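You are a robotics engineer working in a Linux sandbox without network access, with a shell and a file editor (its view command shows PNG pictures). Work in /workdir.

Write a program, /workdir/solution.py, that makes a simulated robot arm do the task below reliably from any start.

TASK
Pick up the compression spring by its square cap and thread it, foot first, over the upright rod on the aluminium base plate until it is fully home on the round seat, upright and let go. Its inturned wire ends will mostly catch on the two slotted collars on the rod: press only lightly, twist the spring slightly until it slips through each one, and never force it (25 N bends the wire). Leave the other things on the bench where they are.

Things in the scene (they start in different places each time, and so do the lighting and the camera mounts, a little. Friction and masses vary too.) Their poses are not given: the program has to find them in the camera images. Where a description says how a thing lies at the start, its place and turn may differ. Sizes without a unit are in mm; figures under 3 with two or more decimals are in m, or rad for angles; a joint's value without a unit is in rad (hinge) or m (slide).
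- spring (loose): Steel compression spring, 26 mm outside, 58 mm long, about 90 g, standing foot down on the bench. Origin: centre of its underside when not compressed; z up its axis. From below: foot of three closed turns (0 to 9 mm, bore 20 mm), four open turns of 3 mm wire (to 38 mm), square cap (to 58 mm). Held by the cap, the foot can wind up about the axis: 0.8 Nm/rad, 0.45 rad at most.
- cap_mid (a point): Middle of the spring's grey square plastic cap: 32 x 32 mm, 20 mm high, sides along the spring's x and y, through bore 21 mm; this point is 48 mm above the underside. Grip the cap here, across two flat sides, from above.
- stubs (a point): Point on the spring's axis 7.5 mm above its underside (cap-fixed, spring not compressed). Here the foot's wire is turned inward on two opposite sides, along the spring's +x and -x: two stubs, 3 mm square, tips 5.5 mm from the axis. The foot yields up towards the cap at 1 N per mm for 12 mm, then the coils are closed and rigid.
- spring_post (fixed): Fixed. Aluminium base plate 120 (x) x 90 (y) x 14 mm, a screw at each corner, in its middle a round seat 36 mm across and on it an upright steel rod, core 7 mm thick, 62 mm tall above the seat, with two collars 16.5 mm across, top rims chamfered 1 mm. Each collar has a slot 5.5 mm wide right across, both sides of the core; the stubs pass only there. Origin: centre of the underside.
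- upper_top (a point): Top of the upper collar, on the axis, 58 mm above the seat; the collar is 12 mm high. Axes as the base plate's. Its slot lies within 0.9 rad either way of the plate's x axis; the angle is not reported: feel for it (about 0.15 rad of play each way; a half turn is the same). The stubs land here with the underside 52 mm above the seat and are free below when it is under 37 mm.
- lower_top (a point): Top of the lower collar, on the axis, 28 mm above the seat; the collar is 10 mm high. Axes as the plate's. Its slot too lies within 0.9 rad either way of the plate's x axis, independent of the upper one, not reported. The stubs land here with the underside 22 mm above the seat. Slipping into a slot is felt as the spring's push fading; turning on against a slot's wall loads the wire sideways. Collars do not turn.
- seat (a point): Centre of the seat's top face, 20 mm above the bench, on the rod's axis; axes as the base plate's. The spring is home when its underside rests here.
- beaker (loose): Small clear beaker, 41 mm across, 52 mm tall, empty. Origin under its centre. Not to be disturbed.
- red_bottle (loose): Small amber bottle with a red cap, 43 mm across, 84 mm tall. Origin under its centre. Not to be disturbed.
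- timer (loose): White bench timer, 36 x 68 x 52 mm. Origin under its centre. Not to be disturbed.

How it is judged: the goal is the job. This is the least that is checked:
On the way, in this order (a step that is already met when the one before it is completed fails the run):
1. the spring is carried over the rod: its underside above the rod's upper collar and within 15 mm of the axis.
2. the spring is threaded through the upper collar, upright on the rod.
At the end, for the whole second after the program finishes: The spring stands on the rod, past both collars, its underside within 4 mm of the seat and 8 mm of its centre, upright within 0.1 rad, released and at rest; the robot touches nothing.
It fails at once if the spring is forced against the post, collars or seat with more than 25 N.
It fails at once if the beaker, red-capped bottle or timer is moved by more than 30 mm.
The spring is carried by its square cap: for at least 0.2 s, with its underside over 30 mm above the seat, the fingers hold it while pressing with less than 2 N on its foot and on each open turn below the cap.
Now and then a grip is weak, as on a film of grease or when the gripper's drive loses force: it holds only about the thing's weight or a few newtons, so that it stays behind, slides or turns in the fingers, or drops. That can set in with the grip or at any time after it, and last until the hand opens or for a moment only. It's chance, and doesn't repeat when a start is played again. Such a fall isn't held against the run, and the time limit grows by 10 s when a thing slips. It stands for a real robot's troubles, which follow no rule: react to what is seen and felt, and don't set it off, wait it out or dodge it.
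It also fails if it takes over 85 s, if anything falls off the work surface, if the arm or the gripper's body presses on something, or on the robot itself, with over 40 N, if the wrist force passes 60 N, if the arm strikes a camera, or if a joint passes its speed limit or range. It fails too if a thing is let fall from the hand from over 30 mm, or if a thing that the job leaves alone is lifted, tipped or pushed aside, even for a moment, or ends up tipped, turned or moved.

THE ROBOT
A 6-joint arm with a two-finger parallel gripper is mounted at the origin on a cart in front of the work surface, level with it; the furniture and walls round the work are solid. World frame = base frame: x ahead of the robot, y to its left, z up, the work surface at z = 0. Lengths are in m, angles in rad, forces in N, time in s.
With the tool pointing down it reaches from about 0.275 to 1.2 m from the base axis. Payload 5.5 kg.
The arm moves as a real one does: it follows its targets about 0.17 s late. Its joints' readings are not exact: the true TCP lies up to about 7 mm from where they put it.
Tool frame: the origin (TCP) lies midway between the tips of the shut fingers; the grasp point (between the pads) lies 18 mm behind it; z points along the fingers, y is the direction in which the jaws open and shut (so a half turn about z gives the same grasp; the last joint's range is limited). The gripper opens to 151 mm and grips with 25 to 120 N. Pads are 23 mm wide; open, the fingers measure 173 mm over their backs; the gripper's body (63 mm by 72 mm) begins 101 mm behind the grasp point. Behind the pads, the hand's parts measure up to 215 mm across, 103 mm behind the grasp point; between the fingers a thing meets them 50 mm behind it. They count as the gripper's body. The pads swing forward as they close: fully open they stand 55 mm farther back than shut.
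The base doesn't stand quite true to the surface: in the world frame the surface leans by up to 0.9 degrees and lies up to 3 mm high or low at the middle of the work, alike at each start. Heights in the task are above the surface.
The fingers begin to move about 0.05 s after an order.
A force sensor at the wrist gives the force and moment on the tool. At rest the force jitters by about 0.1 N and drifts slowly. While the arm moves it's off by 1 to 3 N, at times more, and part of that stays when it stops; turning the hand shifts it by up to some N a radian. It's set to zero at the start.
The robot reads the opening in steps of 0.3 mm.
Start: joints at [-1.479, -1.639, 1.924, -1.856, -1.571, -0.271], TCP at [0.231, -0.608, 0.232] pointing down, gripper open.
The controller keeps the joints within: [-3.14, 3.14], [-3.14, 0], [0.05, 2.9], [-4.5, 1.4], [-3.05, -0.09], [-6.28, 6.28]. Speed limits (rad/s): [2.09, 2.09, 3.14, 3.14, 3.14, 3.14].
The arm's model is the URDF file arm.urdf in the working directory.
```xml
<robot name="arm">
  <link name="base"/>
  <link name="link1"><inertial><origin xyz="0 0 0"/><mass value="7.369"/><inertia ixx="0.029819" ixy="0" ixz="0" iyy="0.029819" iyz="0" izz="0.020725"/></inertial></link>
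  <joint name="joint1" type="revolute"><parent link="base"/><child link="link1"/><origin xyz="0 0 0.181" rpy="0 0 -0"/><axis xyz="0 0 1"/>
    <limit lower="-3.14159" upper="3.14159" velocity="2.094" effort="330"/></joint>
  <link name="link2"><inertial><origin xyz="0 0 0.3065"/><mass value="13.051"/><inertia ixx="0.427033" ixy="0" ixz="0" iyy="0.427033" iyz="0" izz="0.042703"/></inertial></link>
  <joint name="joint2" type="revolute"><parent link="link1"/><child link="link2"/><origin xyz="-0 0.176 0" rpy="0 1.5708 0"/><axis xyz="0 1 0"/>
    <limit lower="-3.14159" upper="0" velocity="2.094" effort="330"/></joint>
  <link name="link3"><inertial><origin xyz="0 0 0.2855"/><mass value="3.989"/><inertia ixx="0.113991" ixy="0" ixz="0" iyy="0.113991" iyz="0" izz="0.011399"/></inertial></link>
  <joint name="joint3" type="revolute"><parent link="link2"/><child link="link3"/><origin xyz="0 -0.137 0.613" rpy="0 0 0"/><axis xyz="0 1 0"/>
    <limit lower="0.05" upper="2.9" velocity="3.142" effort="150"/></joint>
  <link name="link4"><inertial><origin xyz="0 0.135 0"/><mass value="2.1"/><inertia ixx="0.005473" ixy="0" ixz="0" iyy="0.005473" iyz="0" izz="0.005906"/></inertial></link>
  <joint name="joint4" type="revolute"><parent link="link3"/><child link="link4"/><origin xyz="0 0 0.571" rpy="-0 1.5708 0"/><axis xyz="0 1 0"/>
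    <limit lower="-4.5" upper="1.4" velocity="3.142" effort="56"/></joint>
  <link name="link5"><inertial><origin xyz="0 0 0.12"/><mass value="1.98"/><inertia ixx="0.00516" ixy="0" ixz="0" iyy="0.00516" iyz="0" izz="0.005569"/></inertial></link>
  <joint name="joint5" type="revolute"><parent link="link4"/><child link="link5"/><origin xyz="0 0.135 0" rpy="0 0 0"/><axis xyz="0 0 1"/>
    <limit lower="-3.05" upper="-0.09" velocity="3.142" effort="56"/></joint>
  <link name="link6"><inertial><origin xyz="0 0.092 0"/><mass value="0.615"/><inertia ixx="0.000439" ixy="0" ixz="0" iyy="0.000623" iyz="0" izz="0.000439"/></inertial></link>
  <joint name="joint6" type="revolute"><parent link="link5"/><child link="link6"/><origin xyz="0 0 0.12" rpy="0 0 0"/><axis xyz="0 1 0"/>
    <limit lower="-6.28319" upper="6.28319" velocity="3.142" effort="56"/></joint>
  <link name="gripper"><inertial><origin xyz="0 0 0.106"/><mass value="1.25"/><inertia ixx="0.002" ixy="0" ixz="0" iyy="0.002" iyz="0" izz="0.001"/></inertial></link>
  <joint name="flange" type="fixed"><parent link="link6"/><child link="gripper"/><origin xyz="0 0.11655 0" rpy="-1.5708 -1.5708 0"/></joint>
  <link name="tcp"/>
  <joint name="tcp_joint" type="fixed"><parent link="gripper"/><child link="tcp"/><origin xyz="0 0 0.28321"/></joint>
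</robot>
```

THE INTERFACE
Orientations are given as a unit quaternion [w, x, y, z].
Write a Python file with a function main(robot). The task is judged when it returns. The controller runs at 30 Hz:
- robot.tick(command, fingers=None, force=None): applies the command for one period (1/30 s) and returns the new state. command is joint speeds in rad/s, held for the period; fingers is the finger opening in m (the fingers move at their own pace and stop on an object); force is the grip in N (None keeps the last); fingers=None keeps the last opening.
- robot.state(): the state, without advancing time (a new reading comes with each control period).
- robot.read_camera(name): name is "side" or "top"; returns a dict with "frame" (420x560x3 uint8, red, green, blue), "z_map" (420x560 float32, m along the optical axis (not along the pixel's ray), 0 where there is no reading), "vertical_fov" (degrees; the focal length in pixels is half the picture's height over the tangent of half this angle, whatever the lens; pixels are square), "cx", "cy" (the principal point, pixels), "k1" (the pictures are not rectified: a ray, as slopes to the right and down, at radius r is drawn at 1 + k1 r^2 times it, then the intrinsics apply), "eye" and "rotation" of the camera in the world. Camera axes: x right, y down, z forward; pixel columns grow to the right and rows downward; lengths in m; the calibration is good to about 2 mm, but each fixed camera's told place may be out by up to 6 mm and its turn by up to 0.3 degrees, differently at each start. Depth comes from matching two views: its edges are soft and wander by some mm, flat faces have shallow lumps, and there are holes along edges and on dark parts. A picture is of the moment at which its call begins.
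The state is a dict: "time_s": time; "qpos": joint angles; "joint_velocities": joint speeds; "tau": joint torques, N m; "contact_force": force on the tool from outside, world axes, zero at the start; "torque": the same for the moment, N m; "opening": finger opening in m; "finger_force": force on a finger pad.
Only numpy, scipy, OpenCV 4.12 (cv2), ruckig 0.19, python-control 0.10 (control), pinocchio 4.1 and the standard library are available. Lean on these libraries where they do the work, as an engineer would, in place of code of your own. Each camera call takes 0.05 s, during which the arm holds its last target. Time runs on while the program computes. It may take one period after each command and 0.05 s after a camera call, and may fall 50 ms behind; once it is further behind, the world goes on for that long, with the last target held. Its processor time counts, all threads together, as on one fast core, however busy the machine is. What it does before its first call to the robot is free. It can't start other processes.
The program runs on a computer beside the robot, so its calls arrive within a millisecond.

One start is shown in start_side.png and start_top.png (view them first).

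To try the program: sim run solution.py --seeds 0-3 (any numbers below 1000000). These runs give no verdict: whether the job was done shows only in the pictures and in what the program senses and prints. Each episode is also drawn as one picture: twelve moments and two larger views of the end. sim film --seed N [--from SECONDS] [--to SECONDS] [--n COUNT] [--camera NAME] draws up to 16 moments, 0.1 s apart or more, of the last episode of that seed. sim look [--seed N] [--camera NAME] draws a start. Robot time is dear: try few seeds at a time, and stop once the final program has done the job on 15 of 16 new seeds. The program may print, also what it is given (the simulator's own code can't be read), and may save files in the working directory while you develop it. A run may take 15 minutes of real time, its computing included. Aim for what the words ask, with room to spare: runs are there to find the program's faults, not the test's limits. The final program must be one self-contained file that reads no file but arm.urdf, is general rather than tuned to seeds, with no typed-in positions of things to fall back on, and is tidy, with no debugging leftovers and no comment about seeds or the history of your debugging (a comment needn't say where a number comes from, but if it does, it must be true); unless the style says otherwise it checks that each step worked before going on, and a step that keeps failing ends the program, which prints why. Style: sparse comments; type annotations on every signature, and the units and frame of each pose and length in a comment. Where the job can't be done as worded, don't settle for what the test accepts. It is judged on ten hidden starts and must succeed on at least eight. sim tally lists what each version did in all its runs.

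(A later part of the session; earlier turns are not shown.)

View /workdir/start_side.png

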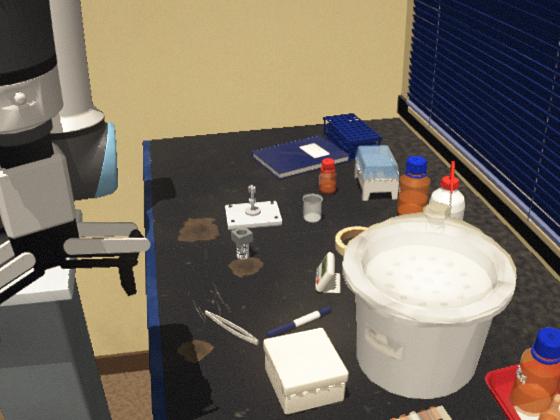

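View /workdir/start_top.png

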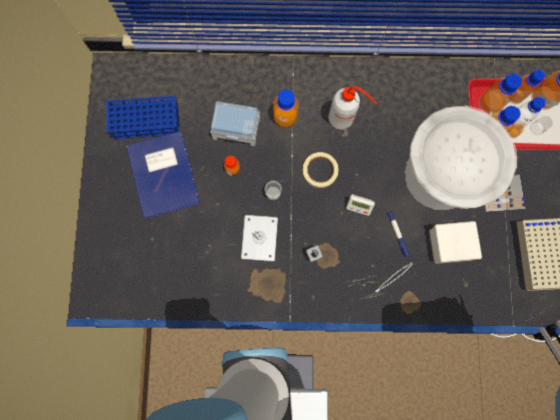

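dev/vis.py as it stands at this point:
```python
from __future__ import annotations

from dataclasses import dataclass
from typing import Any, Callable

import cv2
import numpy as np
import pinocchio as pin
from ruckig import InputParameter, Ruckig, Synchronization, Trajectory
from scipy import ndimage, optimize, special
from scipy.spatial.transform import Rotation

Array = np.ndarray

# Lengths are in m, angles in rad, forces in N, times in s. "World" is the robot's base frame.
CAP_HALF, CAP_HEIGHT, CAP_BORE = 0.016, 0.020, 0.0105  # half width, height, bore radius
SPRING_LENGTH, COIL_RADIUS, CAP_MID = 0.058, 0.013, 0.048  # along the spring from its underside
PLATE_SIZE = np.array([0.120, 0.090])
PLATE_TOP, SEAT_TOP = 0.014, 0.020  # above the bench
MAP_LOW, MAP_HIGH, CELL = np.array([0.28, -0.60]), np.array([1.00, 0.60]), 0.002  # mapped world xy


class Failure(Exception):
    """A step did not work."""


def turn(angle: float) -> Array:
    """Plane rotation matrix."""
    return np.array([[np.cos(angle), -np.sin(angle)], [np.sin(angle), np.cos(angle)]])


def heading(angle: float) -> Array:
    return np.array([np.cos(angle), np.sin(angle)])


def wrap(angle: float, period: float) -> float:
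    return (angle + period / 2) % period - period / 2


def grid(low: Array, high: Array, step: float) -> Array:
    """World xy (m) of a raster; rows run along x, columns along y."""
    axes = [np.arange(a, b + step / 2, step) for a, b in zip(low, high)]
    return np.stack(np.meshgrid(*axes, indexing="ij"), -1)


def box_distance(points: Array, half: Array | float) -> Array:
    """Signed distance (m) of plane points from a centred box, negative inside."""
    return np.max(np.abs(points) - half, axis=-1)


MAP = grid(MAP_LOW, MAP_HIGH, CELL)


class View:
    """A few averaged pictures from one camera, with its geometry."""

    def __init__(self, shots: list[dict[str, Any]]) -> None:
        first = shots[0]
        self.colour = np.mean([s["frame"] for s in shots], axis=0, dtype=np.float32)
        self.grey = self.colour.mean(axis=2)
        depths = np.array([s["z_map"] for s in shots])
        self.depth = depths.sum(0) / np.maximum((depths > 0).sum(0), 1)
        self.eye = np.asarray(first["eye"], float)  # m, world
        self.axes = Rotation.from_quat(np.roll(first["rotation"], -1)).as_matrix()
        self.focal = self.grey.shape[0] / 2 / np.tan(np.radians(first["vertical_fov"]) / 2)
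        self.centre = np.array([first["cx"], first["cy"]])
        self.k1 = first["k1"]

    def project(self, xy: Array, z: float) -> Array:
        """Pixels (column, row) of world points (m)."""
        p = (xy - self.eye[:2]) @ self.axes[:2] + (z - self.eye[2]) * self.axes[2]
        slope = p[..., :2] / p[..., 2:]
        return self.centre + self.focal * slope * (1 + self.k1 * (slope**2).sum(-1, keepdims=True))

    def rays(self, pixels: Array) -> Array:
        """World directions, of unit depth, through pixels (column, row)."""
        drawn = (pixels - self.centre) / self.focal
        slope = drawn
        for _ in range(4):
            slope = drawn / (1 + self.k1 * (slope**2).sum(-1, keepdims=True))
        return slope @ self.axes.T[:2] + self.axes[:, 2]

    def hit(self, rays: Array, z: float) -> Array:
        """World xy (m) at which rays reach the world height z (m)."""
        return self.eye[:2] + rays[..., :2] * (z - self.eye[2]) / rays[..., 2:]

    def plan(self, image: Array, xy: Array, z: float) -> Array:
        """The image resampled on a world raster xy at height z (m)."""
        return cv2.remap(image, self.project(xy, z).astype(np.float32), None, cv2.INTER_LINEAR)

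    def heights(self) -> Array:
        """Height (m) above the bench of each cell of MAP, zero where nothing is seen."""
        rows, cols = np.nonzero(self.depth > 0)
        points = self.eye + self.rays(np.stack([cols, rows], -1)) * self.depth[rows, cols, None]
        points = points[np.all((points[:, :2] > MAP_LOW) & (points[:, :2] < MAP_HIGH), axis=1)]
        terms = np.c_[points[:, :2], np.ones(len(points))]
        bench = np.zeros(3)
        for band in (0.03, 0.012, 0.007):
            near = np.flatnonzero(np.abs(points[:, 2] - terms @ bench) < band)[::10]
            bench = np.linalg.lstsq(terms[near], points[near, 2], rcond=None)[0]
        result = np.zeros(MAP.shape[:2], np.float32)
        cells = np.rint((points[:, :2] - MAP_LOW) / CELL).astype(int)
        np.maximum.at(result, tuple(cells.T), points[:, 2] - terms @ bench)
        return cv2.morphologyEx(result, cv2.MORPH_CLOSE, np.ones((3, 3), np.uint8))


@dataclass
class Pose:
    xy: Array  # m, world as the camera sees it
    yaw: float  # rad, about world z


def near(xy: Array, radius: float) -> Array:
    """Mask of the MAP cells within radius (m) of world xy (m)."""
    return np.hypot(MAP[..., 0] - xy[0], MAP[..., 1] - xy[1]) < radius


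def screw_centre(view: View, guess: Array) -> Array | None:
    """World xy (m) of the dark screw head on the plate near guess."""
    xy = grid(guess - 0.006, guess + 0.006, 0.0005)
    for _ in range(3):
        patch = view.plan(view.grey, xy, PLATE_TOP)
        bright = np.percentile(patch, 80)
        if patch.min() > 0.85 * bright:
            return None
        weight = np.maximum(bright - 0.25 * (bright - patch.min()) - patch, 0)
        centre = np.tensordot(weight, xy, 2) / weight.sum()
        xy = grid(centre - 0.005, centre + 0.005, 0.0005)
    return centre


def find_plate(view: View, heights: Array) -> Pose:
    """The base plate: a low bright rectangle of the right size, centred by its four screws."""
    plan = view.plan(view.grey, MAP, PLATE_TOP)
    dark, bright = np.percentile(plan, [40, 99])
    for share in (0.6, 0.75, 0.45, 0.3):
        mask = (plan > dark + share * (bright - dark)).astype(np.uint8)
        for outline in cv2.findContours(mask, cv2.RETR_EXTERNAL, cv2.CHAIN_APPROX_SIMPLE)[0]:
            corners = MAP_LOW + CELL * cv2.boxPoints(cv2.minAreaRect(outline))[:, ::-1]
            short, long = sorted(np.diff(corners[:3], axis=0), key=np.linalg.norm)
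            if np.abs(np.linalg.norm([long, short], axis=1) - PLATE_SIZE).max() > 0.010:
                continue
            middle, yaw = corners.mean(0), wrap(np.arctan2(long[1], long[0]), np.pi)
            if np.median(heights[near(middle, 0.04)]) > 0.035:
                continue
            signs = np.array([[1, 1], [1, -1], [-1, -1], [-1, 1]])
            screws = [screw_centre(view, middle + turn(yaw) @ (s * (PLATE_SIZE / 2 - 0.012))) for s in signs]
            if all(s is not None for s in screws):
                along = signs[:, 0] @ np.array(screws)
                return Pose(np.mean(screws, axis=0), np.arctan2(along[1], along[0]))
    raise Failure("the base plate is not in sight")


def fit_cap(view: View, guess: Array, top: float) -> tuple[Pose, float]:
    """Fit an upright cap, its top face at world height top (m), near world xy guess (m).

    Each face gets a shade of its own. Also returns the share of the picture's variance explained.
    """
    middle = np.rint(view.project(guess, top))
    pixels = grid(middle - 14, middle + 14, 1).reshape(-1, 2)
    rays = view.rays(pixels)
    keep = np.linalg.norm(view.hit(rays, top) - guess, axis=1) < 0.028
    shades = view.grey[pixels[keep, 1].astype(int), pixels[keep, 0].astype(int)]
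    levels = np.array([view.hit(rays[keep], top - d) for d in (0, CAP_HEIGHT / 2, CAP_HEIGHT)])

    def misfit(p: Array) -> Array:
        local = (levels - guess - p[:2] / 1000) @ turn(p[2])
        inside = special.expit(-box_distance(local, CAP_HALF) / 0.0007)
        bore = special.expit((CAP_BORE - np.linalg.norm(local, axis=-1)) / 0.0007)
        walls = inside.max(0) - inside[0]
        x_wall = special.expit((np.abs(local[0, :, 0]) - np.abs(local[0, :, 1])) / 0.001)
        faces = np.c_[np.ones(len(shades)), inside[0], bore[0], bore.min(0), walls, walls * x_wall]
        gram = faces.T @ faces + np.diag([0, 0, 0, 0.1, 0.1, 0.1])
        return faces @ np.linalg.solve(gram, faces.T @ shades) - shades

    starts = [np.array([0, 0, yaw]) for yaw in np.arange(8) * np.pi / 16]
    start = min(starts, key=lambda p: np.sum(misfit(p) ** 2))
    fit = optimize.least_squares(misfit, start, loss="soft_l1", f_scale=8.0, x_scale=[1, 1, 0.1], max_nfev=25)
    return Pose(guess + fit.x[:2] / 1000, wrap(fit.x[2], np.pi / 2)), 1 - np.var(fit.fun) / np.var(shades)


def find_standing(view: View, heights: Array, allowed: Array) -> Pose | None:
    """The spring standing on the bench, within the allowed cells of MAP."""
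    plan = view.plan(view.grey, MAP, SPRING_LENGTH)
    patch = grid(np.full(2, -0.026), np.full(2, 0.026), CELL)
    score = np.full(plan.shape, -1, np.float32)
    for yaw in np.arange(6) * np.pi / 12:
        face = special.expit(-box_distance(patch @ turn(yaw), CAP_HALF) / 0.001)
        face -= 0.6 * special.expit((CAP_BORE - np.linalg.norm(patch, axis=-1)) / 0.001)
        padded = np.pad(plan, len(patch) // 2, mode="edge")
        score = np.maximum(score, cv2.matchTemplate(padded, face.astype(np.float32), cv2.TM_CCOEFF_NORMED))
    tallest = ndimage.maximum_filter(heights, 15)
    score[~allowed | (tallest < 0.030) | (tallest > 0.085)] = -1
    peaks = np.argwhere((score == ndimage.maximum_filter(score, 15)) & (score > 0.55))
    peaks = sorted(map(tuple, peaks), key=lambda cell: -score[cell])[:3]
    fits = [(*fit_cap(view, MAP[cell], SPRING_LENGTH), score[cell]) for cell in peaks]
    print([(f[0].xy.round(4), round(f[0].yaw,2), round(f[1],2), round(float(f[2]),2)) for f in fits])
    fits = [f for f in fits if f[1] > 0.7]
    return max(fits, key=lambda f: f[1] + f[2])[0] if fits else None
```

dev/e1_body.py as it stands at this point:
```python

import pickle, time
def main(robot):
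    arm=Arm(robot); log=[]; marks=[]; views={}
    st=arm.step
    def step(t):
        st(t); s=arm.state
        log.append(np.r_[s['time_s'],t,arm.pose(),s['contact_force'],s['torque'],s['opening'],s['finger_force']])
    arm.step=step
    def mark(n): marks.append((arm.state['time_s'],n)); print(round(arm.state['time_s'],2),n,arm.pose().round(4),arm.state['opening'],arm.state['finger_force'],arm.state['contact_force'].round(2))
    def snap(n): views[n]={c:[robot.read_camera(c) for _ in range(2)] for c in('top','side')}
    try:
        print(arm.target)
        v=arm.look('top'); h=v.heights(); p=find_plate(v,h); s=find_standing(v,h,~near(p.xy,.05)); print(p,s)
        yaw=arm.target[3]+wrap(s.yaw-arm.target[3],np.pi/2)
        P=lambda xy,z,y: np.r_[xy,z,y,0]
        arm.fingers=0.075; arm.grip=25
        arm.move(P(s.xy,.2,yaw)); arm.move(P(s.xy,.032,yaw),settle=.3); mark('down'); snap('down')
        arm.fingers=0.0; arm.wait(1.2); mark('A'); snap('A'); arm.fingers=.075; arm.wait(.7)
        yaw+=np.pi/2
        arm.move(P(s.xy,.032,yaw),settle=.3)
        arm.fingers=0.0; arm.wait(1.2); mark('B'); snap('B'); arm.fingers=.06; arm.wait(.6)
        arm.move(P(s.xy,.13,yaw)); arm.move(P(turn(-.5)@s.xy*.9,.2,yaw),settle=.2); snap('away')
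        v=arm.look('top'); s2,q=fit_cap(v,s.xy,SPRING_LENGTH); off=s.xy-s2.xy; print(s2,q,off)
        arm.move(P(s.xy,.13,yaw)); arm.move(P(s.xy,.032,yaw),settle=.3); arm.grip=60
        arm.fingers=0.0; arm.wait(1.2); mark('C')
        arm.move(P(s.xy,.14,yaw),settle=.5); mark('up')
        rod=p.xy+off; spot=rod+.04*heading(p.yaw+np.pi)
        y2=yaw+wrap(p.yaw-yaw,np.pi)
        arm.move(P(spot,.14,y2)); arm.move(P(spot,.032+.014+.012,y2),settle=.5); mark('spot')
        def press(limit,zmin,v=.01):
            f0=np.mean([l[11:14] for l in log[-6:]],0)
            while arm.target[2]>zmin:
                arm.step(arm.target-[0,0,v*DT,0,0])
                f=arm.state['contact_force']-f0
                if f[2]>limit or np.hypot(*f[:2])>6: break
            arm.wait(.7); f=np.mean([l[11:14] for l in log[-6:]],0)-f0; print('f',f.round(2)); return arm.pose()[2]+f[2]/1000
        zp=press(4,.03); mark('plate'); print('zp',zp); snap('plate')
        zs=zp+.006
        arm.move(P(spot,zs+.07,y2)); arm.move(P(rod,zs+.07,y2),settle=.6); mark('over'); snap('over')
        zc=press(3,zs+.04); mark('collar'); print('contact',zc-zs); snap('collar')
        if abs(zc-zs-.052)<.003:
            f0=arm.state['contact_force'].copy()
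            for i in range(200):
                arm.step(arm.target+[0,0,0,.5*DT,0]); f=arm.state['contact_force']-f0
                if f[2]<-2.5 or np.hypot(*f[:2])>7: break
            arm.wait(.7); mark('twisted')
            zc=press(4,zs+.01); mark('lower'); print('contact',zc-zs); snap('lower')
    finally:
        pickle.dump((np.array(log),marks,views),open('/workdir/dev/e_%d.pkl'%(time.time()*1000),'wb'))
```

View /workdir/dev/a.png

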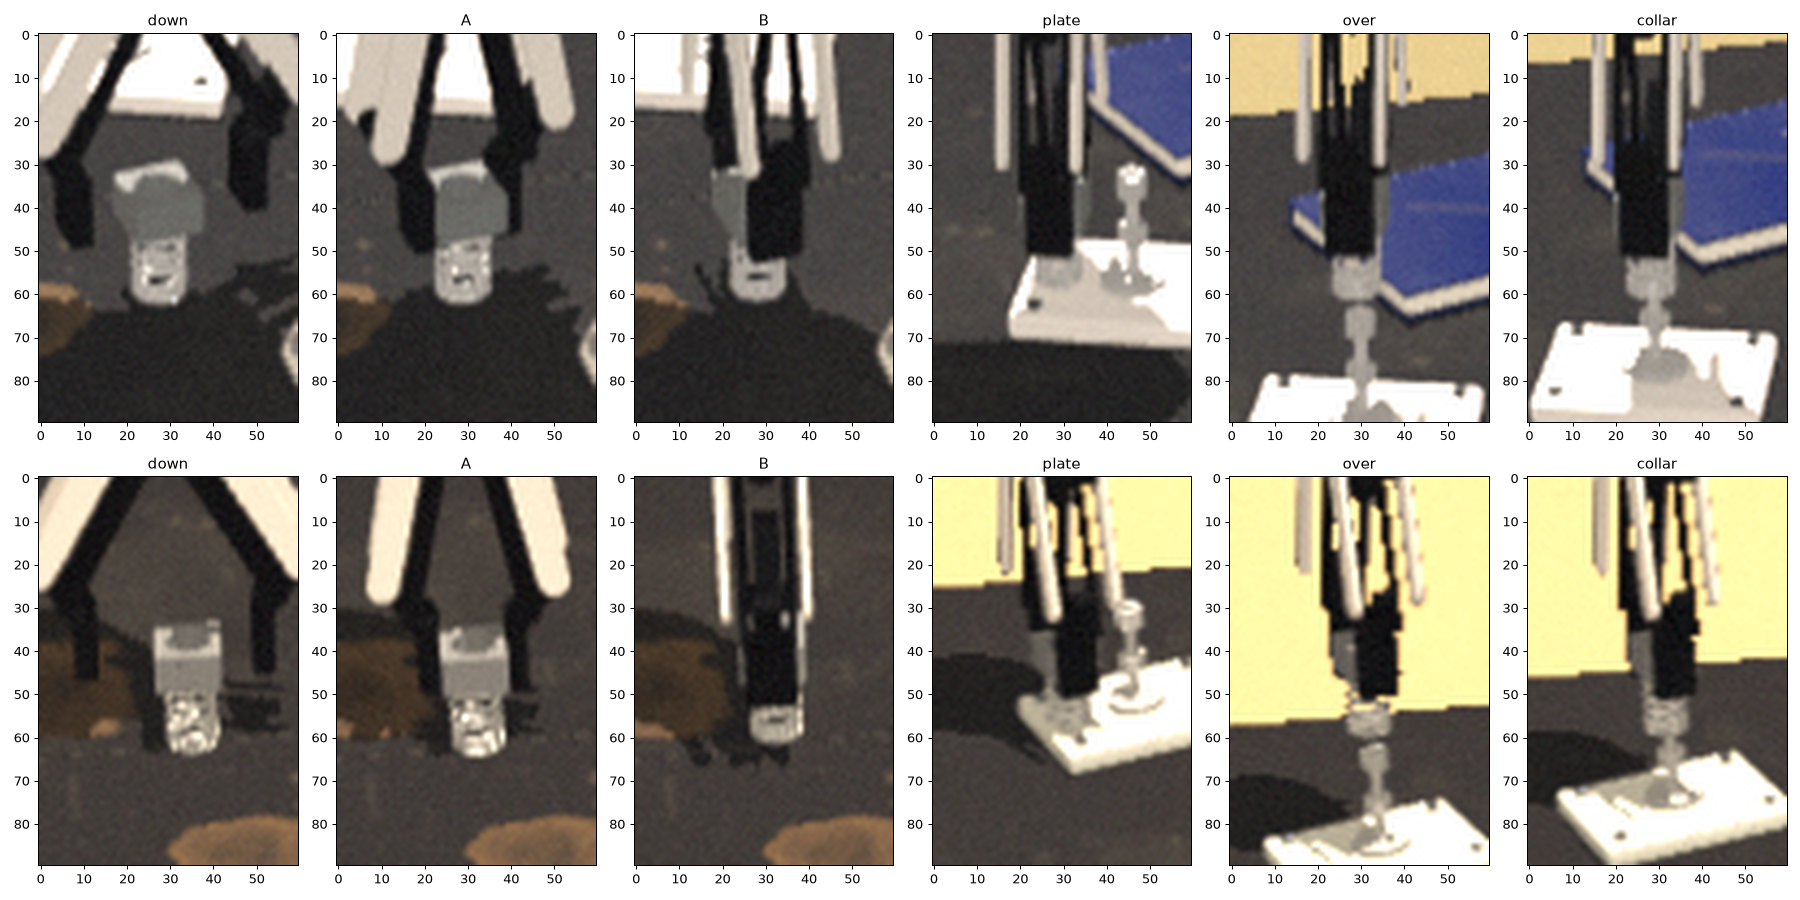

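```bash
cd /workdir; python3 - <<'E'
s=open('dev/vis.py').read()
s=s.replace("    print([(f[0].xy.round(4), round(f[0].yaw,2), round(f[1],2), round(float(f[2]),2)) for f in fits])\n","")
s=s.replace('''class Failure(Exception):
    """A step did not work."""
''','''class Failure(Exception):
    """A step did not work, and trying again will not help."""


class Setback(Exception):
    """A step did not work, but can be tried again."""


class Slip(Setback):
    """The spring has slid in the fingers."""


class Lost(Setback):
    """The spring is not in the fingers."""
''')
s=s.replace('''MAP_LOW, MAP_HIGH''','''RIM, UPPER, LOWER, HOME = 0.058, 0.052, 0.022, 0.0  # underside above the seat wherever it can land
STIFFNESS = 1000.0  # N/m, along the spring
MAP_LOW, MAP_HIGH''',1)
open('dev/vis.py','w').write(s)
E
cat > dev/arm.py <<'E'


DT = 1 / 30
SPEED_LIMITS = 0.8 * np.array([2.09, 2.09, 3.14, 3.14, 3.14, 3.14])
TOOL_DOWN = np.diag([1.0, -1.0, -1.0])
UP = np.array([0.0, 0.0, 1.0, 0.0, 0.0])
LEVER = 0.32  # from the wrist sensor to the spring's foot
WIDE, AJAR = 0.082, 0.046  # finger openings
LIGHT_GRIP, FIRM_GRIP = 25.0, 60.0


def hand(xy: Array, z: float, yaw: float, pitch: float = 0.0) -> Array:
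    """A hand pose: the TCP (m, world as the joints report it), the heading of the tool's x axis,
    and the lean about the jaw axis (rad; positive swings the fingertips against the heading)."""
    return np.array([*xy, z, yaw, pitch])


class Arm:
    """Cartesian motion in hand poses, the gripper, and the wrist load."""

    def __init__(self, robot: Any) -> None:
        self.model = pin.buildModelFromUrdf("arm.urdf")
        self.data = self.model.createData()
        self.tcp = self.model.getFrameId("tcp")
        self.robot = robot
        self.state = robot.state()
        self.joints = np.array(self.state["qpos"])
        self.target = np.zeros(5)
        self.target = self.pose()
        self.fingers, self.grip = WIDE, LIGHT_GRIP
        self.holding = False
        self.loads: deque[Array] = deque([np.zeros(4)], maxlen=6)
        self.zero = np.zeros(4)

    def pose(self) -> Array:
        """The measured hand pose."""
        pin.framesForwardKinematics(self.model, self.data, np.asarray(self.state["qpos"]))
        frame = self.data.oMf[self.tcp]
        yaw, pitch, _ = Rotation.from_matrix(frame.rotation @ TOOL_DOWN).as_euler("ZYX")
        return hand(frame.translation[:2], frame.translation[2], self.nearest_yaw(yaw, 2 * np.pi), pitch)

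    def nearest_yaw(self, yaw: float, period: float) -> float:
        return self.target[3] + wrap(yaw - self.target[3], period)

    def load(self, samples: int = 2) -> Array:
        """World force x, y, z (N) and moment about z (N m) on the spring's foot since the last tare.

        The side force is taken from the wrist moments, which are far steadier than the forces.
        """
        return np.mean(list(self.loads)[-samples:], axis=0) - self.zero

    def tare(self) -> None:
        self.wait(0.5)
        self.zero = np.mean(self.loads, axis=0)

    def step(self, target: Array) -> None:
        """Command a hand pose for one control period."""
        goal = Rotation.from_euler("ZY", target[3:]).as_matrix() @ TOOL_DOWN
        joints = self.joints.copy()
        for _ in range(2):
            jacobian = pin.computeFrameJacobian(self.model, self.data, joints, self.tcp, pin.LOCAL_WORLD_ALIGNED)
            frame = pin.updateFramePlacement(self.model, self.data, self.tcp)
            error = np.r_[target[:3] - frame.translation, pin.log3(goal @ frame.rotation.T)]
            joints += np.linalg.solve(jacobian, error)
        speeds = (joints - self.joints) / DT
        speeds /= max(1.0, np.max(np.abs(speeds) / SPEED_LIMITS))
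        self.joints += speeds * DT
        self.target = np.array(target)
        self.state = self.robot.tick(speeds, fingers=self.fingers, force=self.grip)
        force, moment = self.state["contact_force"], self.state["torque"]
        self.loads.append(np.array([-moment[1] / LEVER, moment[0] / LEVER, force[2], moment[2]]))
        if self.holding and self.state["opening"] < 0.028:
            self.holding, self.fingers = False, AJAR
            raise Lost("the cap has left the fingers")

    def wait(self, seconds: float) -> None:
        for _ in range(round(seconds / DT)):
            self.step(self.target)

    def move(self, goal: Array, speed: float = 0.6) -> None:
        """Go straight to a hand pose (speed in m/s); back off from anything met on the way."""
        plan = InputParameter(5)
        plan.current_position, plan.target_position = list(self.target), list(goal)
        plan.max_velocity = [speed] * 3 + [2.0, 1.0]
        plan.max_acceleration = [1.2] * 3 + [6.0, 3.0]
        plan.max_jerk = [8.0] * 3 + [40.0, 20.0]
        plan.synchronization = Synchronization.Phase
        path = Trajectory(5)
        Ruckig(5).calculate(plan, path)
        trail = deque([self.pose()], maxlen=6)
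        for t in np.arange(DT, path.duration + DT, DT):
            self.step(np.array(path.at_time(min(t, path.duration))[0]))
            trail.append(self.pose())
            if np.linalg.norm(self.state["contact_force"]) > 16.0:
                self.target = trail[0]
                self.wait(0.4)
                raise Setback("the hand met something on its way")

    def open(self, width: float) -> None:
        """Open the fingers to width (m)."""
        self.holding, self.fingers = False, width
        for _ in range(45):
            self.wait(DT)
            if self.state["opening"] > width - 0.002:
                return
        raise Failure("the fingers do not open")

    def close(self, grip: float) -> bool:
        """Close on a cap with grip (N); False if nothing that wide is there.

        The fingers stop short of the rod's collars.
        """
        self.fingers, self.grip = 0.020, grip
        openings: deque[float] = deque(maxlen=6)
        for _ in range(45):
            self.wait(DT)
            openings.append(self.state["opening"])
            if len(openings) == 6 and np.ptp(openings) < 0.0005:
                break
        return openings[-1] > 0.023

    def hold(self) -> None:
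        """Take a firm grip across the cap's flats."""
        for _ in range(3):
            if not self.close(FIRM_GRIP) or not 0.028 < self.state["opening"] < 0.034:
                break
            if self.state["finger_force"] > FIRM_GRIP / 2:
                self.holding = True
                return
            self.open(AJAR)
        self.open(AJAR + 0.015)
        raise Lost("no firm grip on the cap")

    def look(self, camera: str) -> View:
        return View([self.robot.read_camera(camera) for _ in range(3)])
E
cat > dev/task.py <<'E'


GRIP_Z = CAP_MID - 0.016  # TCP above the underside of a spring held by its cap
CARRY_Z = GRIP_Z + 0.110  # TCP above the bench; the foot clears the rod and the things near it
PRESS = 5.0  # N, along the spring


def beyond(value: Array | float, band: float) -> Array:
    """The part of a value, or of a vector's length, that exceeds band."""
    return value * max(0.0, 1 - band / max(np.linalg.norm(value), 1e-9))


def give(arm: Arm, band: float = 0.4) -> Array:
    """One period's change of the hand pose that yields to side force over band (N) and to twist."""
    load = arm.load()
    return DT * hand(0.0006 * beyond(load[:2], band), 0.0, 2.5 * beyond(load[3], 0.03))


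def press(arm: Arm, floor: float, speed: float = 0.015) -> float:
    """Lower the spring until it bears on something with PRESS, but not below the TCP height floor.

    Returns the TCP height (m, world) at which it just touches.
    """
    bearing, free_z = 0, arm.pose()[2]
    for _ in range(round(12 / DT)):
        load, z = arm.load(3), arm.pose()[2]
        side = np.linalg.norm(load[:2])
        bearing = bearing + 1 if load[2] > PRESS - 1.0 else 0
        if bearing >= 8:
            return z + load[2] / STIFFNESS
        if load[2] < 1.4 + 0.3 * side:
            free_z = z
        if free_z - z > 0.008 or z < floor or arm.state["finger_force"] < FIRM_GRIP / 3:
            raise Slip("the spring does not push back as it should")
        rate = np.clip((PRESS - load[2]) / PRESS, -1, 1) * (speed if load[2] < 1.4 else 0.013)
        arm.step(arm.target + give(arm) - UP * rate * DT * np.clip(2 - side / 3, 0, 1))
    raise Setback("the spring is jammed sideways")


def rise_to(arm: Arm, z: float, speed: float = 0.6) -> None:
    """Move straight up or down to the TCP height z (m, world)."""
    arm.move(arm.target + UP * (z - arm.target[2]), speed)


def fades(arm: Arm, motion: Iterable[Array], band: float) -> bool:
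    """Follow steps of the hand pose, pressing on, until the spring's push fades."""
    pushes = deque([arm.load(6)[2]], maxlen=15)
    for change in motion:
        arm.step(arm.target + change + give(arm, band))
        load = arm.load()
        pushes.append(load[2])
        if load[2] < 0.5 * max(pushes) or load[2] < 1.0:
            return True
        if np.linalg.norm(load[:2]) > 10.0 or abs(load[3]) > 0.12:
            return False
    return False


def find_bore(arm: Arm) -> None:
    """With the foot on the upper collar's rim, slide it in a spiral until it drops over."""
    pitch, reach, speed = 0.0025, 0.008, 0.008
    angles = np.sqrt(4 * np.pi / pitch * np.arange(0, np.pi * reach**2 / pitch, speed * DT))
    spiral = [hand(pitch * a / (2 * np.pi) * heading(a), 0.0, 0.0) for a in angles]
    if not fades(arm, np.diff(spiral, axis=0), band=3.0):
        raise Setback("the foot does not go over the rod")
    arm.target[:2] = arm.pose()[:2]


def find_slot(arm: Arm, direction: float) -> bool:
    """With the stubs on a collar, twist by up to a half turn until they slip into its slot."""
    rate = 0.55
    return fades(arm, [hand(np.zeros(2), 0.0, direction * rate * DT)] * round((np.pi + 0.3) / rate / DT), band=0.8)


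def centre_on_collar(arm: Arm, touch_z: float) -> None:
    """Lift the stubs off a collar (touching at TCP height touch_z, m) and centre the foot on it."""
    rise_to(arm, touch_z + 0.001)
    for _ in range(6):
        arm.step(arm.target + give(arm))
    for axis in np.eye(2):
        start, walls = arm.target.copy(), []
        for direction in (axis, -axis):
            arm.target = start.copy()
            while arm.load()[:2] @ direction > -1.0:
                if (arm.target - start)[:2] @ direction > 0.008:
                    raise Setback("the foot is not round a collar")
                arm.step(arm.target + hand(direction * 0.005 * DT, 0.0, 0.0))
            walls.append((arm.pose() - start)[:2] @ axis)
        arm.target = start + hand(axis * np.mean(walls), 0.0, 0.0)
        arm.wait(0.25)


class Job:
    """The task. Places are world xy (m); camera places become hand places by adding `offset`."""

    def __init__(self, robot: Any) -> None:
        self.arm = Arm(robot)
        self.parking = self.arm.target.copy()
        self.first_view = self.arm.look("top")
        self.first_heights = self.first_view.heights()
        self.plate = find_plate(self.first_view, self.first_heights)
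        self.offset = np.zeros(2)
        self.seat_z = GRIP_Z + SEAT_TOP  # TCP height (m, world) with a freshly gripped spring home
        self.twist = 1.0

    def survey(self) -> View:
        """Take the arm out of the way and look from above."""
        arm = self.arm
        rise_to(arm, max(arm.target[2], CARRY_Z))
        arm.move(hand(self.parking[:2], self.parking[2], arm.nearest_yaw(self.parking[3], np.pi)))
        return arm.look("top")

    def reach(self, xy: Array, z: float, yaw: float) -> None:
        """Bring the open hand down from above to the TCP place xy, z (m, world)."""
        self.arm.move(hand(xy, CARRY_Z + 0.02, yaw))
        self.arm.move(hand(xy, z + 0.04, yaw))
        self.arm.move(hand(xy, z, yaw), 0.1)
        self.arm.wait(0.15)

    def pick(self, spring: Pose) -> None:
        """Square the spring up under the hand by pinching it both ways, then look where the
        camera sees it, which ties the camera to the hand, and take hold."""
        arm = self.arm
        xy = spring.xy + self.offset
        yaw = wrap(spring.yaw, np.pi / 2)
        arm.fingers = WIDE
        self.reach(xy, GRIP_Z, yaw - np.pi / 2)
        for pinch in (yaw - np.pi / 2, yaw):
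            arm.move(hand(xy, GRIP_Z, pinch))
            arm.wait(0.15)
            found = arm.close(LIGHT_GRIP)
            arm.open(WIDE)
            if not found:
                raise Lost("the fingers missed the cap")
        view = self.survey()
        seen = find_standing(view, view.heights(), near(spring.xy, 0.03))
        if seen is None:
            raise Lost("the spring is no longer standing where it was")
        self.offset = xy - seen.xy
        arm.fingers = AJAR + 0.015
        self.reach(xy, GRIP_Z, yaw)
        arm.hold()

    def gauge_on_plate(self) -> None:
        """Stand the spring on the plate to learn the seat's height and to prove the grip."""
        arm = self.arm
        spot = self.plate.xy + self.offset - 0.042 * heading(self.plate.yaw)
        yaw = arm.nearest_yaw(self.plate.yaw, np.pi)
        expected = GRIP_Z + PLATE_TOP
        rise_to(arm, CARRY_Z)
        arm.move(hand(spot, CARRY_Z, yaw), 0.4)
        rise_to(arm, expected + 0.028, 0.15)
        for _ in range(3):
            arm.tare()
            try:
                touch_z = press(arm, expected - 0.016, 0.025)
                if abs(touch_z - expected) < 0.010:
                    self.seat_z = touch_z + SEAT_TOP - PLATE_TOP
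                    return
            except Slip as slip:
                print(f"{slip}: gripping again")
            arm.open(AJAR)
            rise_to(arm, expected)
            arm.wait(0.2)
            arm.hold()
            rise_to(arm, expected + 0.006)
        raise Lost("the spring does not stand firmly on the plate")

    def put_on_rod(self) -> None:
        """Carry the spring over the rod and lower its foot round the upper collar."""
        arm = self.arm
        clear_z = self.seat_z + RIM + 0.018
        rise_to(arm, clear_z)
        arm.move(hand(self.plate.xy + self.offset, clear_z, arm.target[3] - 1.0), 0.2)
        rise_to(arm, clear_z - 0.008)
        arm.tare()

    def thread(self, level: float) -> None:
        """Work the held spring, its underside at most level (m) above the seat, down to the seat."""
        arm = self.arm
        seat_z, centred = self.seat_z, None
        for _ in range(10):
            touch_z = press(arm, seat_z - 0.008)
            height = touch_z - seat_z
            level = min([h for h in (RIM, UPPER, LOWER, HOME) if h > height - 0.003] + [level])
            if level == RIM:
                find_bore(arm)
                continue
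            seat_z = touch_z - level
            if abs(seat_z - self.seat_z) > 0.009:
                raise Slip("the spring has shifted in the fingers")
            if level == HOME:
                rise_to(arm, touch_z - 0.0005)
                arm.wait(0.3)
                return
            if centred != level:
                centre_on_collar(arm, touch_z)
                centred = level
                if level == LOWER:
                    self.twist = -np.sign(wrap(arm.target[3] - self.plate.yaw, 2 * np.pi))
            elif not find_slot(arm, self.twist):
                centred, self.twist = None, -self.twist
        raise Setback("the stubs do not pass the collars")

    def feel_for_cap(self, levels: tuple[float, ...]) -> float | None:
        """The first of levels (m, underside above the seat) at which the fingers find a spring."""
        arm = self.arm
        for level in levels:
            arm.open(AJAR + 0.010)
            rise_to(arm, self.seat_z + level + 0.016, 0.1)
            arm.wait(0.15)
            if arm.close(LIGHT_GRIP):
                return level
        return None

    def run(self) -> None:
        arm = self.arm
        spring = find_standing(self.first_view, self.first_heights, ~near(self.plate.xy, 0.05))
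        self.pick(spring)
        self.gauge_on_plate()
        self.put_on_rod()
        self.thread(RIM)
        print('feel', self.feel_for_cap((LOWER,)))
        arm.open(AJAR)
        rise_to(arm, CARRY_Z + 0.03)


def main(robot: Any) -> None:
    try:
        Job(robot).run()
    except (Failure, Setback) as e:
        print("Stopped:", e)
E
sed -i 's/^from dataclasses import dataclass/from collections import deque\nfrom dataclasses import dataclass/; s/from typing import Any, Callable/from typing import Any, Iterable/' dev/vis.py
cat dev/vis.py dev/arm.py dev/task.py > solution.py
cat > dev/hook.py <<'E'

# ---- dev instrumentation
import pickle, time, functools
_log=[]; _marks=[]; _views={}; _arm=[]
def _mark(n,show=True):
    a=_arm[0]; _marks.append((a.state['time_s'],n.split()[0]))
    if show: print('%.1f'%a.state['time_s'],n,'| xy %.1f %.1f z %.1f yaw %.2f'%(*(a.target[:3]*1e3),a.target[3]),'L',a.load().round(2))
_init=Arm.__init__
def _i(self,r):
    _arm.append(self); _init(self,r)
Arm.__init__=_i
_step=Arm.step
def _s(self,t):
    try: _step(self,t)
    finally:
        s=self.state; _log.append(np.r_[s['time_s'],t,self.pose(),self.load(1)[:3],s['torque'][:2],self.load(1)[3],s['opening'],s['finger_force'],s['qpos'],s['contact_force']])
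Arm.step=_s
def _wrapf(f):
    @functools.wraps(f)
    def g(*a,**k):
        try: r=f(*a,**k)
        except Exception as e: _mark(f.__name__+' EXC '+repr(e)); raise
        _mark(f.__name__+' '+('%.4f'%r if isinstance(r,float) else str(r)[:90])); return r
    return g
for _n in ('press','find_bore','find_slot','centre_on_collar','find_standing','find_lying'):
    if _n in globals(): globals()[_n]=_wrapf(globals()[_n])
for _n in ('pick','put_on_rod','feel_for_cap','stand_up','move_clear'):
    if hasattr(Job,_n): setattr(Job,_n,_wrapf(getattr(Job,_n)))
_look=Arm.look
def _l(self,c):
    v=_look(self,c); _views[len(_views)]=v.__dict__; return v
Arm.look=_l
_main=main
def main(robot):
    try: _main(robot)
    finally:
        n='/workdir/dev/e_%d.pkl'%(time.time()*1000); print(n)
        pickle.dump((np.array(_log),_marks,_views),open(n,'wb'))
E
cat solution.py dev/hook.py > dev/run.py; sim run dev/run.py --seeds 2-5
```

```text
seed 2: ran (47.08 s, 0.18 s of it while the program computed)
  peaks (forces smoothed over 0.04 s; joint_speed as a share of its limit): {'wrist_N': 5.93, 'joint_speed': 0.63}
  printed:
    0.0 find_standing Pose(xy=array([ 0.52892607, -0.04482227]), yaw=np.float64(-0.10993302142665451)) | xy 230.7 -607.7 z 232.0 yaw -1.21 L [0. 0. 0. 0.]
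    9.2 find_standing Pose(xy=array([ 0.5327039 , -0.04035884]), yaw=np.float64(-0.06730413353850917)) | xy 230.7 -607.7 z 232.0 yaw -1.21 L [-0.56 -0.99 -0.43 -0.  ]
    12.9 pick None | xy 528.9 -44.8 z 32.0 yaw -0.11 L [-0.25  0.17  0.85  0.  ]
    17.8 press 0.0491 | xy 436.5 202.9 z 42.6 yaw -0.29 L [-1.54 -0.16  6.54  0.02]
    20.3 put_on_rod None | xy 477.0 191.1 z 123.1 yaw -1.29 L [-0.   -0.   -0.09 -0.  ]
    22.1 press 0.1074 | xy 476.8 191.1 z 101.9 yaw -1.29 L [-1.28 -0.05  5.15  0.01]
    25.7 centre_on_collar None | xy 478.4 190.8 z 108.4 yaw -1.29 L [ 0.    0.06 -0.09 -0.01]
    26.5 press 0.1073 | xy 478.3 190.8 z 101.8 yaw -1.29 L [-1.33 -0.1   5.1   0.  ]
    30.2 find_slot True | xy 478.2 190.8 z 101.8 yaw 0.77 L [0.35 0.2  2.13 0.  ]
    32.7 press 0.0774 | xy 478.0 190.8 z 71.8 yaw 0.77 L [-1.39  0.03  5.27  0.  ]
    36.1 centre_on_collar None | xy 478.2 191.1 z 78.4 yaw 0.77 L [-0.01  0.04 -0.11 -0.  ]
    36.9 press 0.0773 | xy 478.0 191.1 z 71.8 yaw 0.77 L [-1.38 -0.04  5.27  0.  ]
    40.9 find_slot True | xy 477.9 191.1 z 71.8 yaw -1.43 L [ 0.01  0.05  2.59 -0.  ]
    42.8 press 0.0554 | xy 477.8 191.1 z 50.0 yaw -1.43 L [-1.15 -0.13  4.98  0.01]
    44.9 feel_for_cap None | xy 477.8 191.1 z 93.1 yaw -1.43 L [ 0.01 -0.02  0.88  0.  ]
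    feel None
    /workdir/dev/e_1799219012796.pkl
seed 3: ran (41.18 s, 0.18 s of it while the program computed)
  peaks (forces smoothed over 0.04 s; joint_speed as a share of its limit): {'wrist_N': 5.69, 'joint_speed': 0.79}
  printed:
    0.0 find_standing Pose(xy=array([ 0.4219304, -0.2237362]), yaw=np.float64(0.43718077563522995)) | xy 230.7 -607.7 z 232.0 yaw -1.21 L [0. 0. 0. 0.]
    8.6 find_standing Pose(xy=array([ 0.42209965, -0.22496727]), yaw=np.float64(0.44422330984861724)) | xy 230.7 -607.7 z 232.0 yaw 1.93 L [-0.75 -1.03  0.57  0.01]
    12.1 pick None | xy 421.9 -223.7 z 32.0 yaw 0.44 L [-0.27  0.4   0.91  0.  ]
    16.7 press 0.0542 | xy 484.9 70.4 z 47.6 yaw 0.06 L [-1.67  0.29  6.32  0.01]
    19.3 put_on_rod None | xy 527.0 72.8 z 128.2 yaw -0.94 L [0.01 0.01 0.03 0.01]
    21.2 press 0.1116 | xy 527.4 72.8 z 106.3 yaw -0.94 L [-0.95  0.16  4.79  0.01]
    24.8 centre_on_collar None | xy 529.4 72.7 z 112.6 yaw -0.94 L [-0.01  0.08  0.08  0.01]
    27.6 press 0.0820 | xy 529.2 72.8 z 76.6 yaw -0.94 L [-1.55  0.44  5.02  0.01]
    31.0 centre_on_collar None | xy 529.4 73.1 z 83.0 yaw -0.94 L [-0.    0.07  0.13  0.01]
    31.8 press 0.0824 | xy 529.1 73.1 z 76.8 yaw -0.94 L [-1.3   0.36  5.3   0.01]
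    35.0 find_slot True | xy 529.1 73.1 z 76.8 yaw 0.80 L [0.78 0.41 2.39 0.01]
    36.9 press 0.0606 | xy 529.0 73.1 z 55.0 yaw 0.80 L [-1.28  0.    5.21  0.02]
    39.0 feel_for_cap None | xy 529.0 73.1 z 98.2 yaw 0.80 L [-0.03  0.01  0.81  0.  ]
    feel None
    /workdir/dev/e_1799219006891.pkl
seed 4: ran (42.23 s, 0.19 s of it while the program computed)
  peaks (forces smoothed over 0.04 s; joint_speed as a share of its limit): {'wrist_N': 5.47, 'joint_speed': 0.65}
  printed:
    0.0 find_standing Pose(xy=array([ 0.42683938, -0.17764094]), yaw=np.float64(-0.43627204746259984)) | xy 230.7 -607.7 z 232.0 yaw -1.21 L [0. 0. 0. 0.]
    8.8 find_standing Pose(xy=array([ 0.42013753, -0.17258134]), yaw=np.float64(-0.4381713474198201)) | xy 230.7 -607.7 z 232.0 yaw -1.21 L [-0.42 -0.87  0.52 -0.  ]
    12.4 pick None | xy 426.8 -177.6 z 32.0 yaw -0.44 L [-0.23  0.24  0.9   0.  ]
    17.3 press 0.0497 | xy 461.5 135.6 z 43.3 yaw -0.30 L [-1.36  0.03  6.26  0.  ]
    19.8 put_on_rod None | xy 501.8 123.2 z 123.7 yaw -1.30 L [ 0.    0.01  0.11 -0.  ]
    21.7 press 0.1078 | xy 501.6 123.2 z 102.1 yaw -1.30 L [-1.18  0.14  5.23 -0.01]
    25.2 centre_on_collar None | xy 503.1 123.8 z 108.8 yaw -1.30 L [ 0.    0.05 -0.22 -0.  ]
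    26.0 press 0.1077 | xy 502.9 123.8 z 102.1 yaw -1.30 L [-1.27  0.12  5.29 -0.  ]
    28.8 find_slot True | xy 502.9 123.8 z 102.1 yaw 0.24 L [0.19 0.92 0.72 0.02]
    31.3 press 0.0774 | xy 502.8 123.9 z 71.9 yaw 0.24 L [-1.09  0.05  5.13  0.01]
    34.7 centre_on_collar None | xy 502.8 124.0 z 78.4 yaw 0.24 L [ 0.04  0.03 -0.18  0.01]
    35.5 press 0.0775 | xy 502.7 124.0 z 71.9 yaw 0.24 L [-1.23  0.03  5.19  0.01]
    36.1 find_slot True | xy 502.6 124.0 z 71.9 yaw -0.09 L [ 0.12 -0.23  2.32  0.  ]
    37.9 press 0.0555 | xy 502.5 124.0 z 50.0 yaw -0.09 L [-1.12  0.04  5.08  0.01]
    40.0 feel_for_cap None | xy 502.5 124.0 z 93.7 yaw -0.09 L [ 0.03 -0.02  0.59 -0.  ]
    feel None
    /workdir/dev/e_1799219007171.pkl
seed 5: ran (44.85 s, 0.18 s of it while the program computed)
  peaks (forces smoothed over 0.04 s; joint_speed as a share of its limit): {'wrist_N': 5.64, 'joint_speed': 0.67}
  printed:
    0.0 find_standing Pose(xy=array([ 0.50800799, -0.08985899]), yaw=np.float64(-0.4139444478650456)) | xy 230.7 -607.7 z 232.0 yaw -1.21 L [0. 0. 0. 0.]
    9.1 find_standing Pose(xy=array([ 0.50575567, -0.08819792]), yaw=np.float64(-0.39417588779839097)) | xy 230.7 -607.7 z 232.0 yaw -1.21 L [-0.49 -0.93  0.18 -0.01]
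    12.8 pick None | xy 508.0 -89.9 z 32.0 yaw -0.41 L [-0.3   0.06  1.11  0.01]
    17.3 press 0.0489 | xy 566.0 47.5 z 42.2 yaw -0.15 L [-1.59  0.33  6.52  0.01]
    19.9 put_on_rod None | xy 607.7 41.1 z 122.9 yaw -1.15 L [-0.02 -0.   -0.11 -0.  ]
    21.8 press 0.1069 | xy 607.5 41.1 z 101.2 yaw -1.15 L [-0.85  0.12  5.23  0.  ]
    25.3 centre_on_collar None | xy 609.4 40.7 z 107.9 yaw -1.15 L [-0.08  0.01 -0.27  0.01]
    26.1 press 0.1066 | xy 609.2 40.7 z 101.0 yaw -1.15 L [-1.35  0.11  5.24  0.  ]
    29.5 find_slot True | xy 609.3 40.8 z 101.0 yaw 0.68 L [-0.88 -0.72  1.06  0.02]
    31.9 press 0.0764 | xy 608.6 40.5 z 70.9 yaw 0.69 L [-1.33  0.29  5.15  0.03]
    35.3 centre_on_collar None | xy 608.4 39.9 z 77.4 yaw 0.69 L [-0.06 -0.06 -0.23  0.03]
    36.1 press 0.0764 | xy 608.2 39.9 z 70.9 yaw 0.69 L [-1.35  0.26  5.    0.03]
    38.6 find_slot True | xy 608.1 40.0 z 70.9 yaw -0.69 L [ 0.64 -0.24  2.06  0.01]
    40.5 press 0.0549 | xy 607.9 39.9 z 49.2 yaw -0.69 L [-1.26 -0.02  5.39  0.02]
    42.6 feel_for_cap None | xy 607.9 39.9 z 92.9 yaw -0.69 L [-0.11 -0.07  0.57  0.01]
    feel None
    /workdir/dev/e_1799219014517.pkl
seed 2 drawn, picture: /workdir/pics/film_12_2.png
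seed 3 drawn, picture: /workdir/pics/film_12_3.png
seed 4 drawn, picture: /workdir/pics/film_12_4.png
seed 5 drawn, picture: /workdir/pics/film_12_5.png
4 run
```

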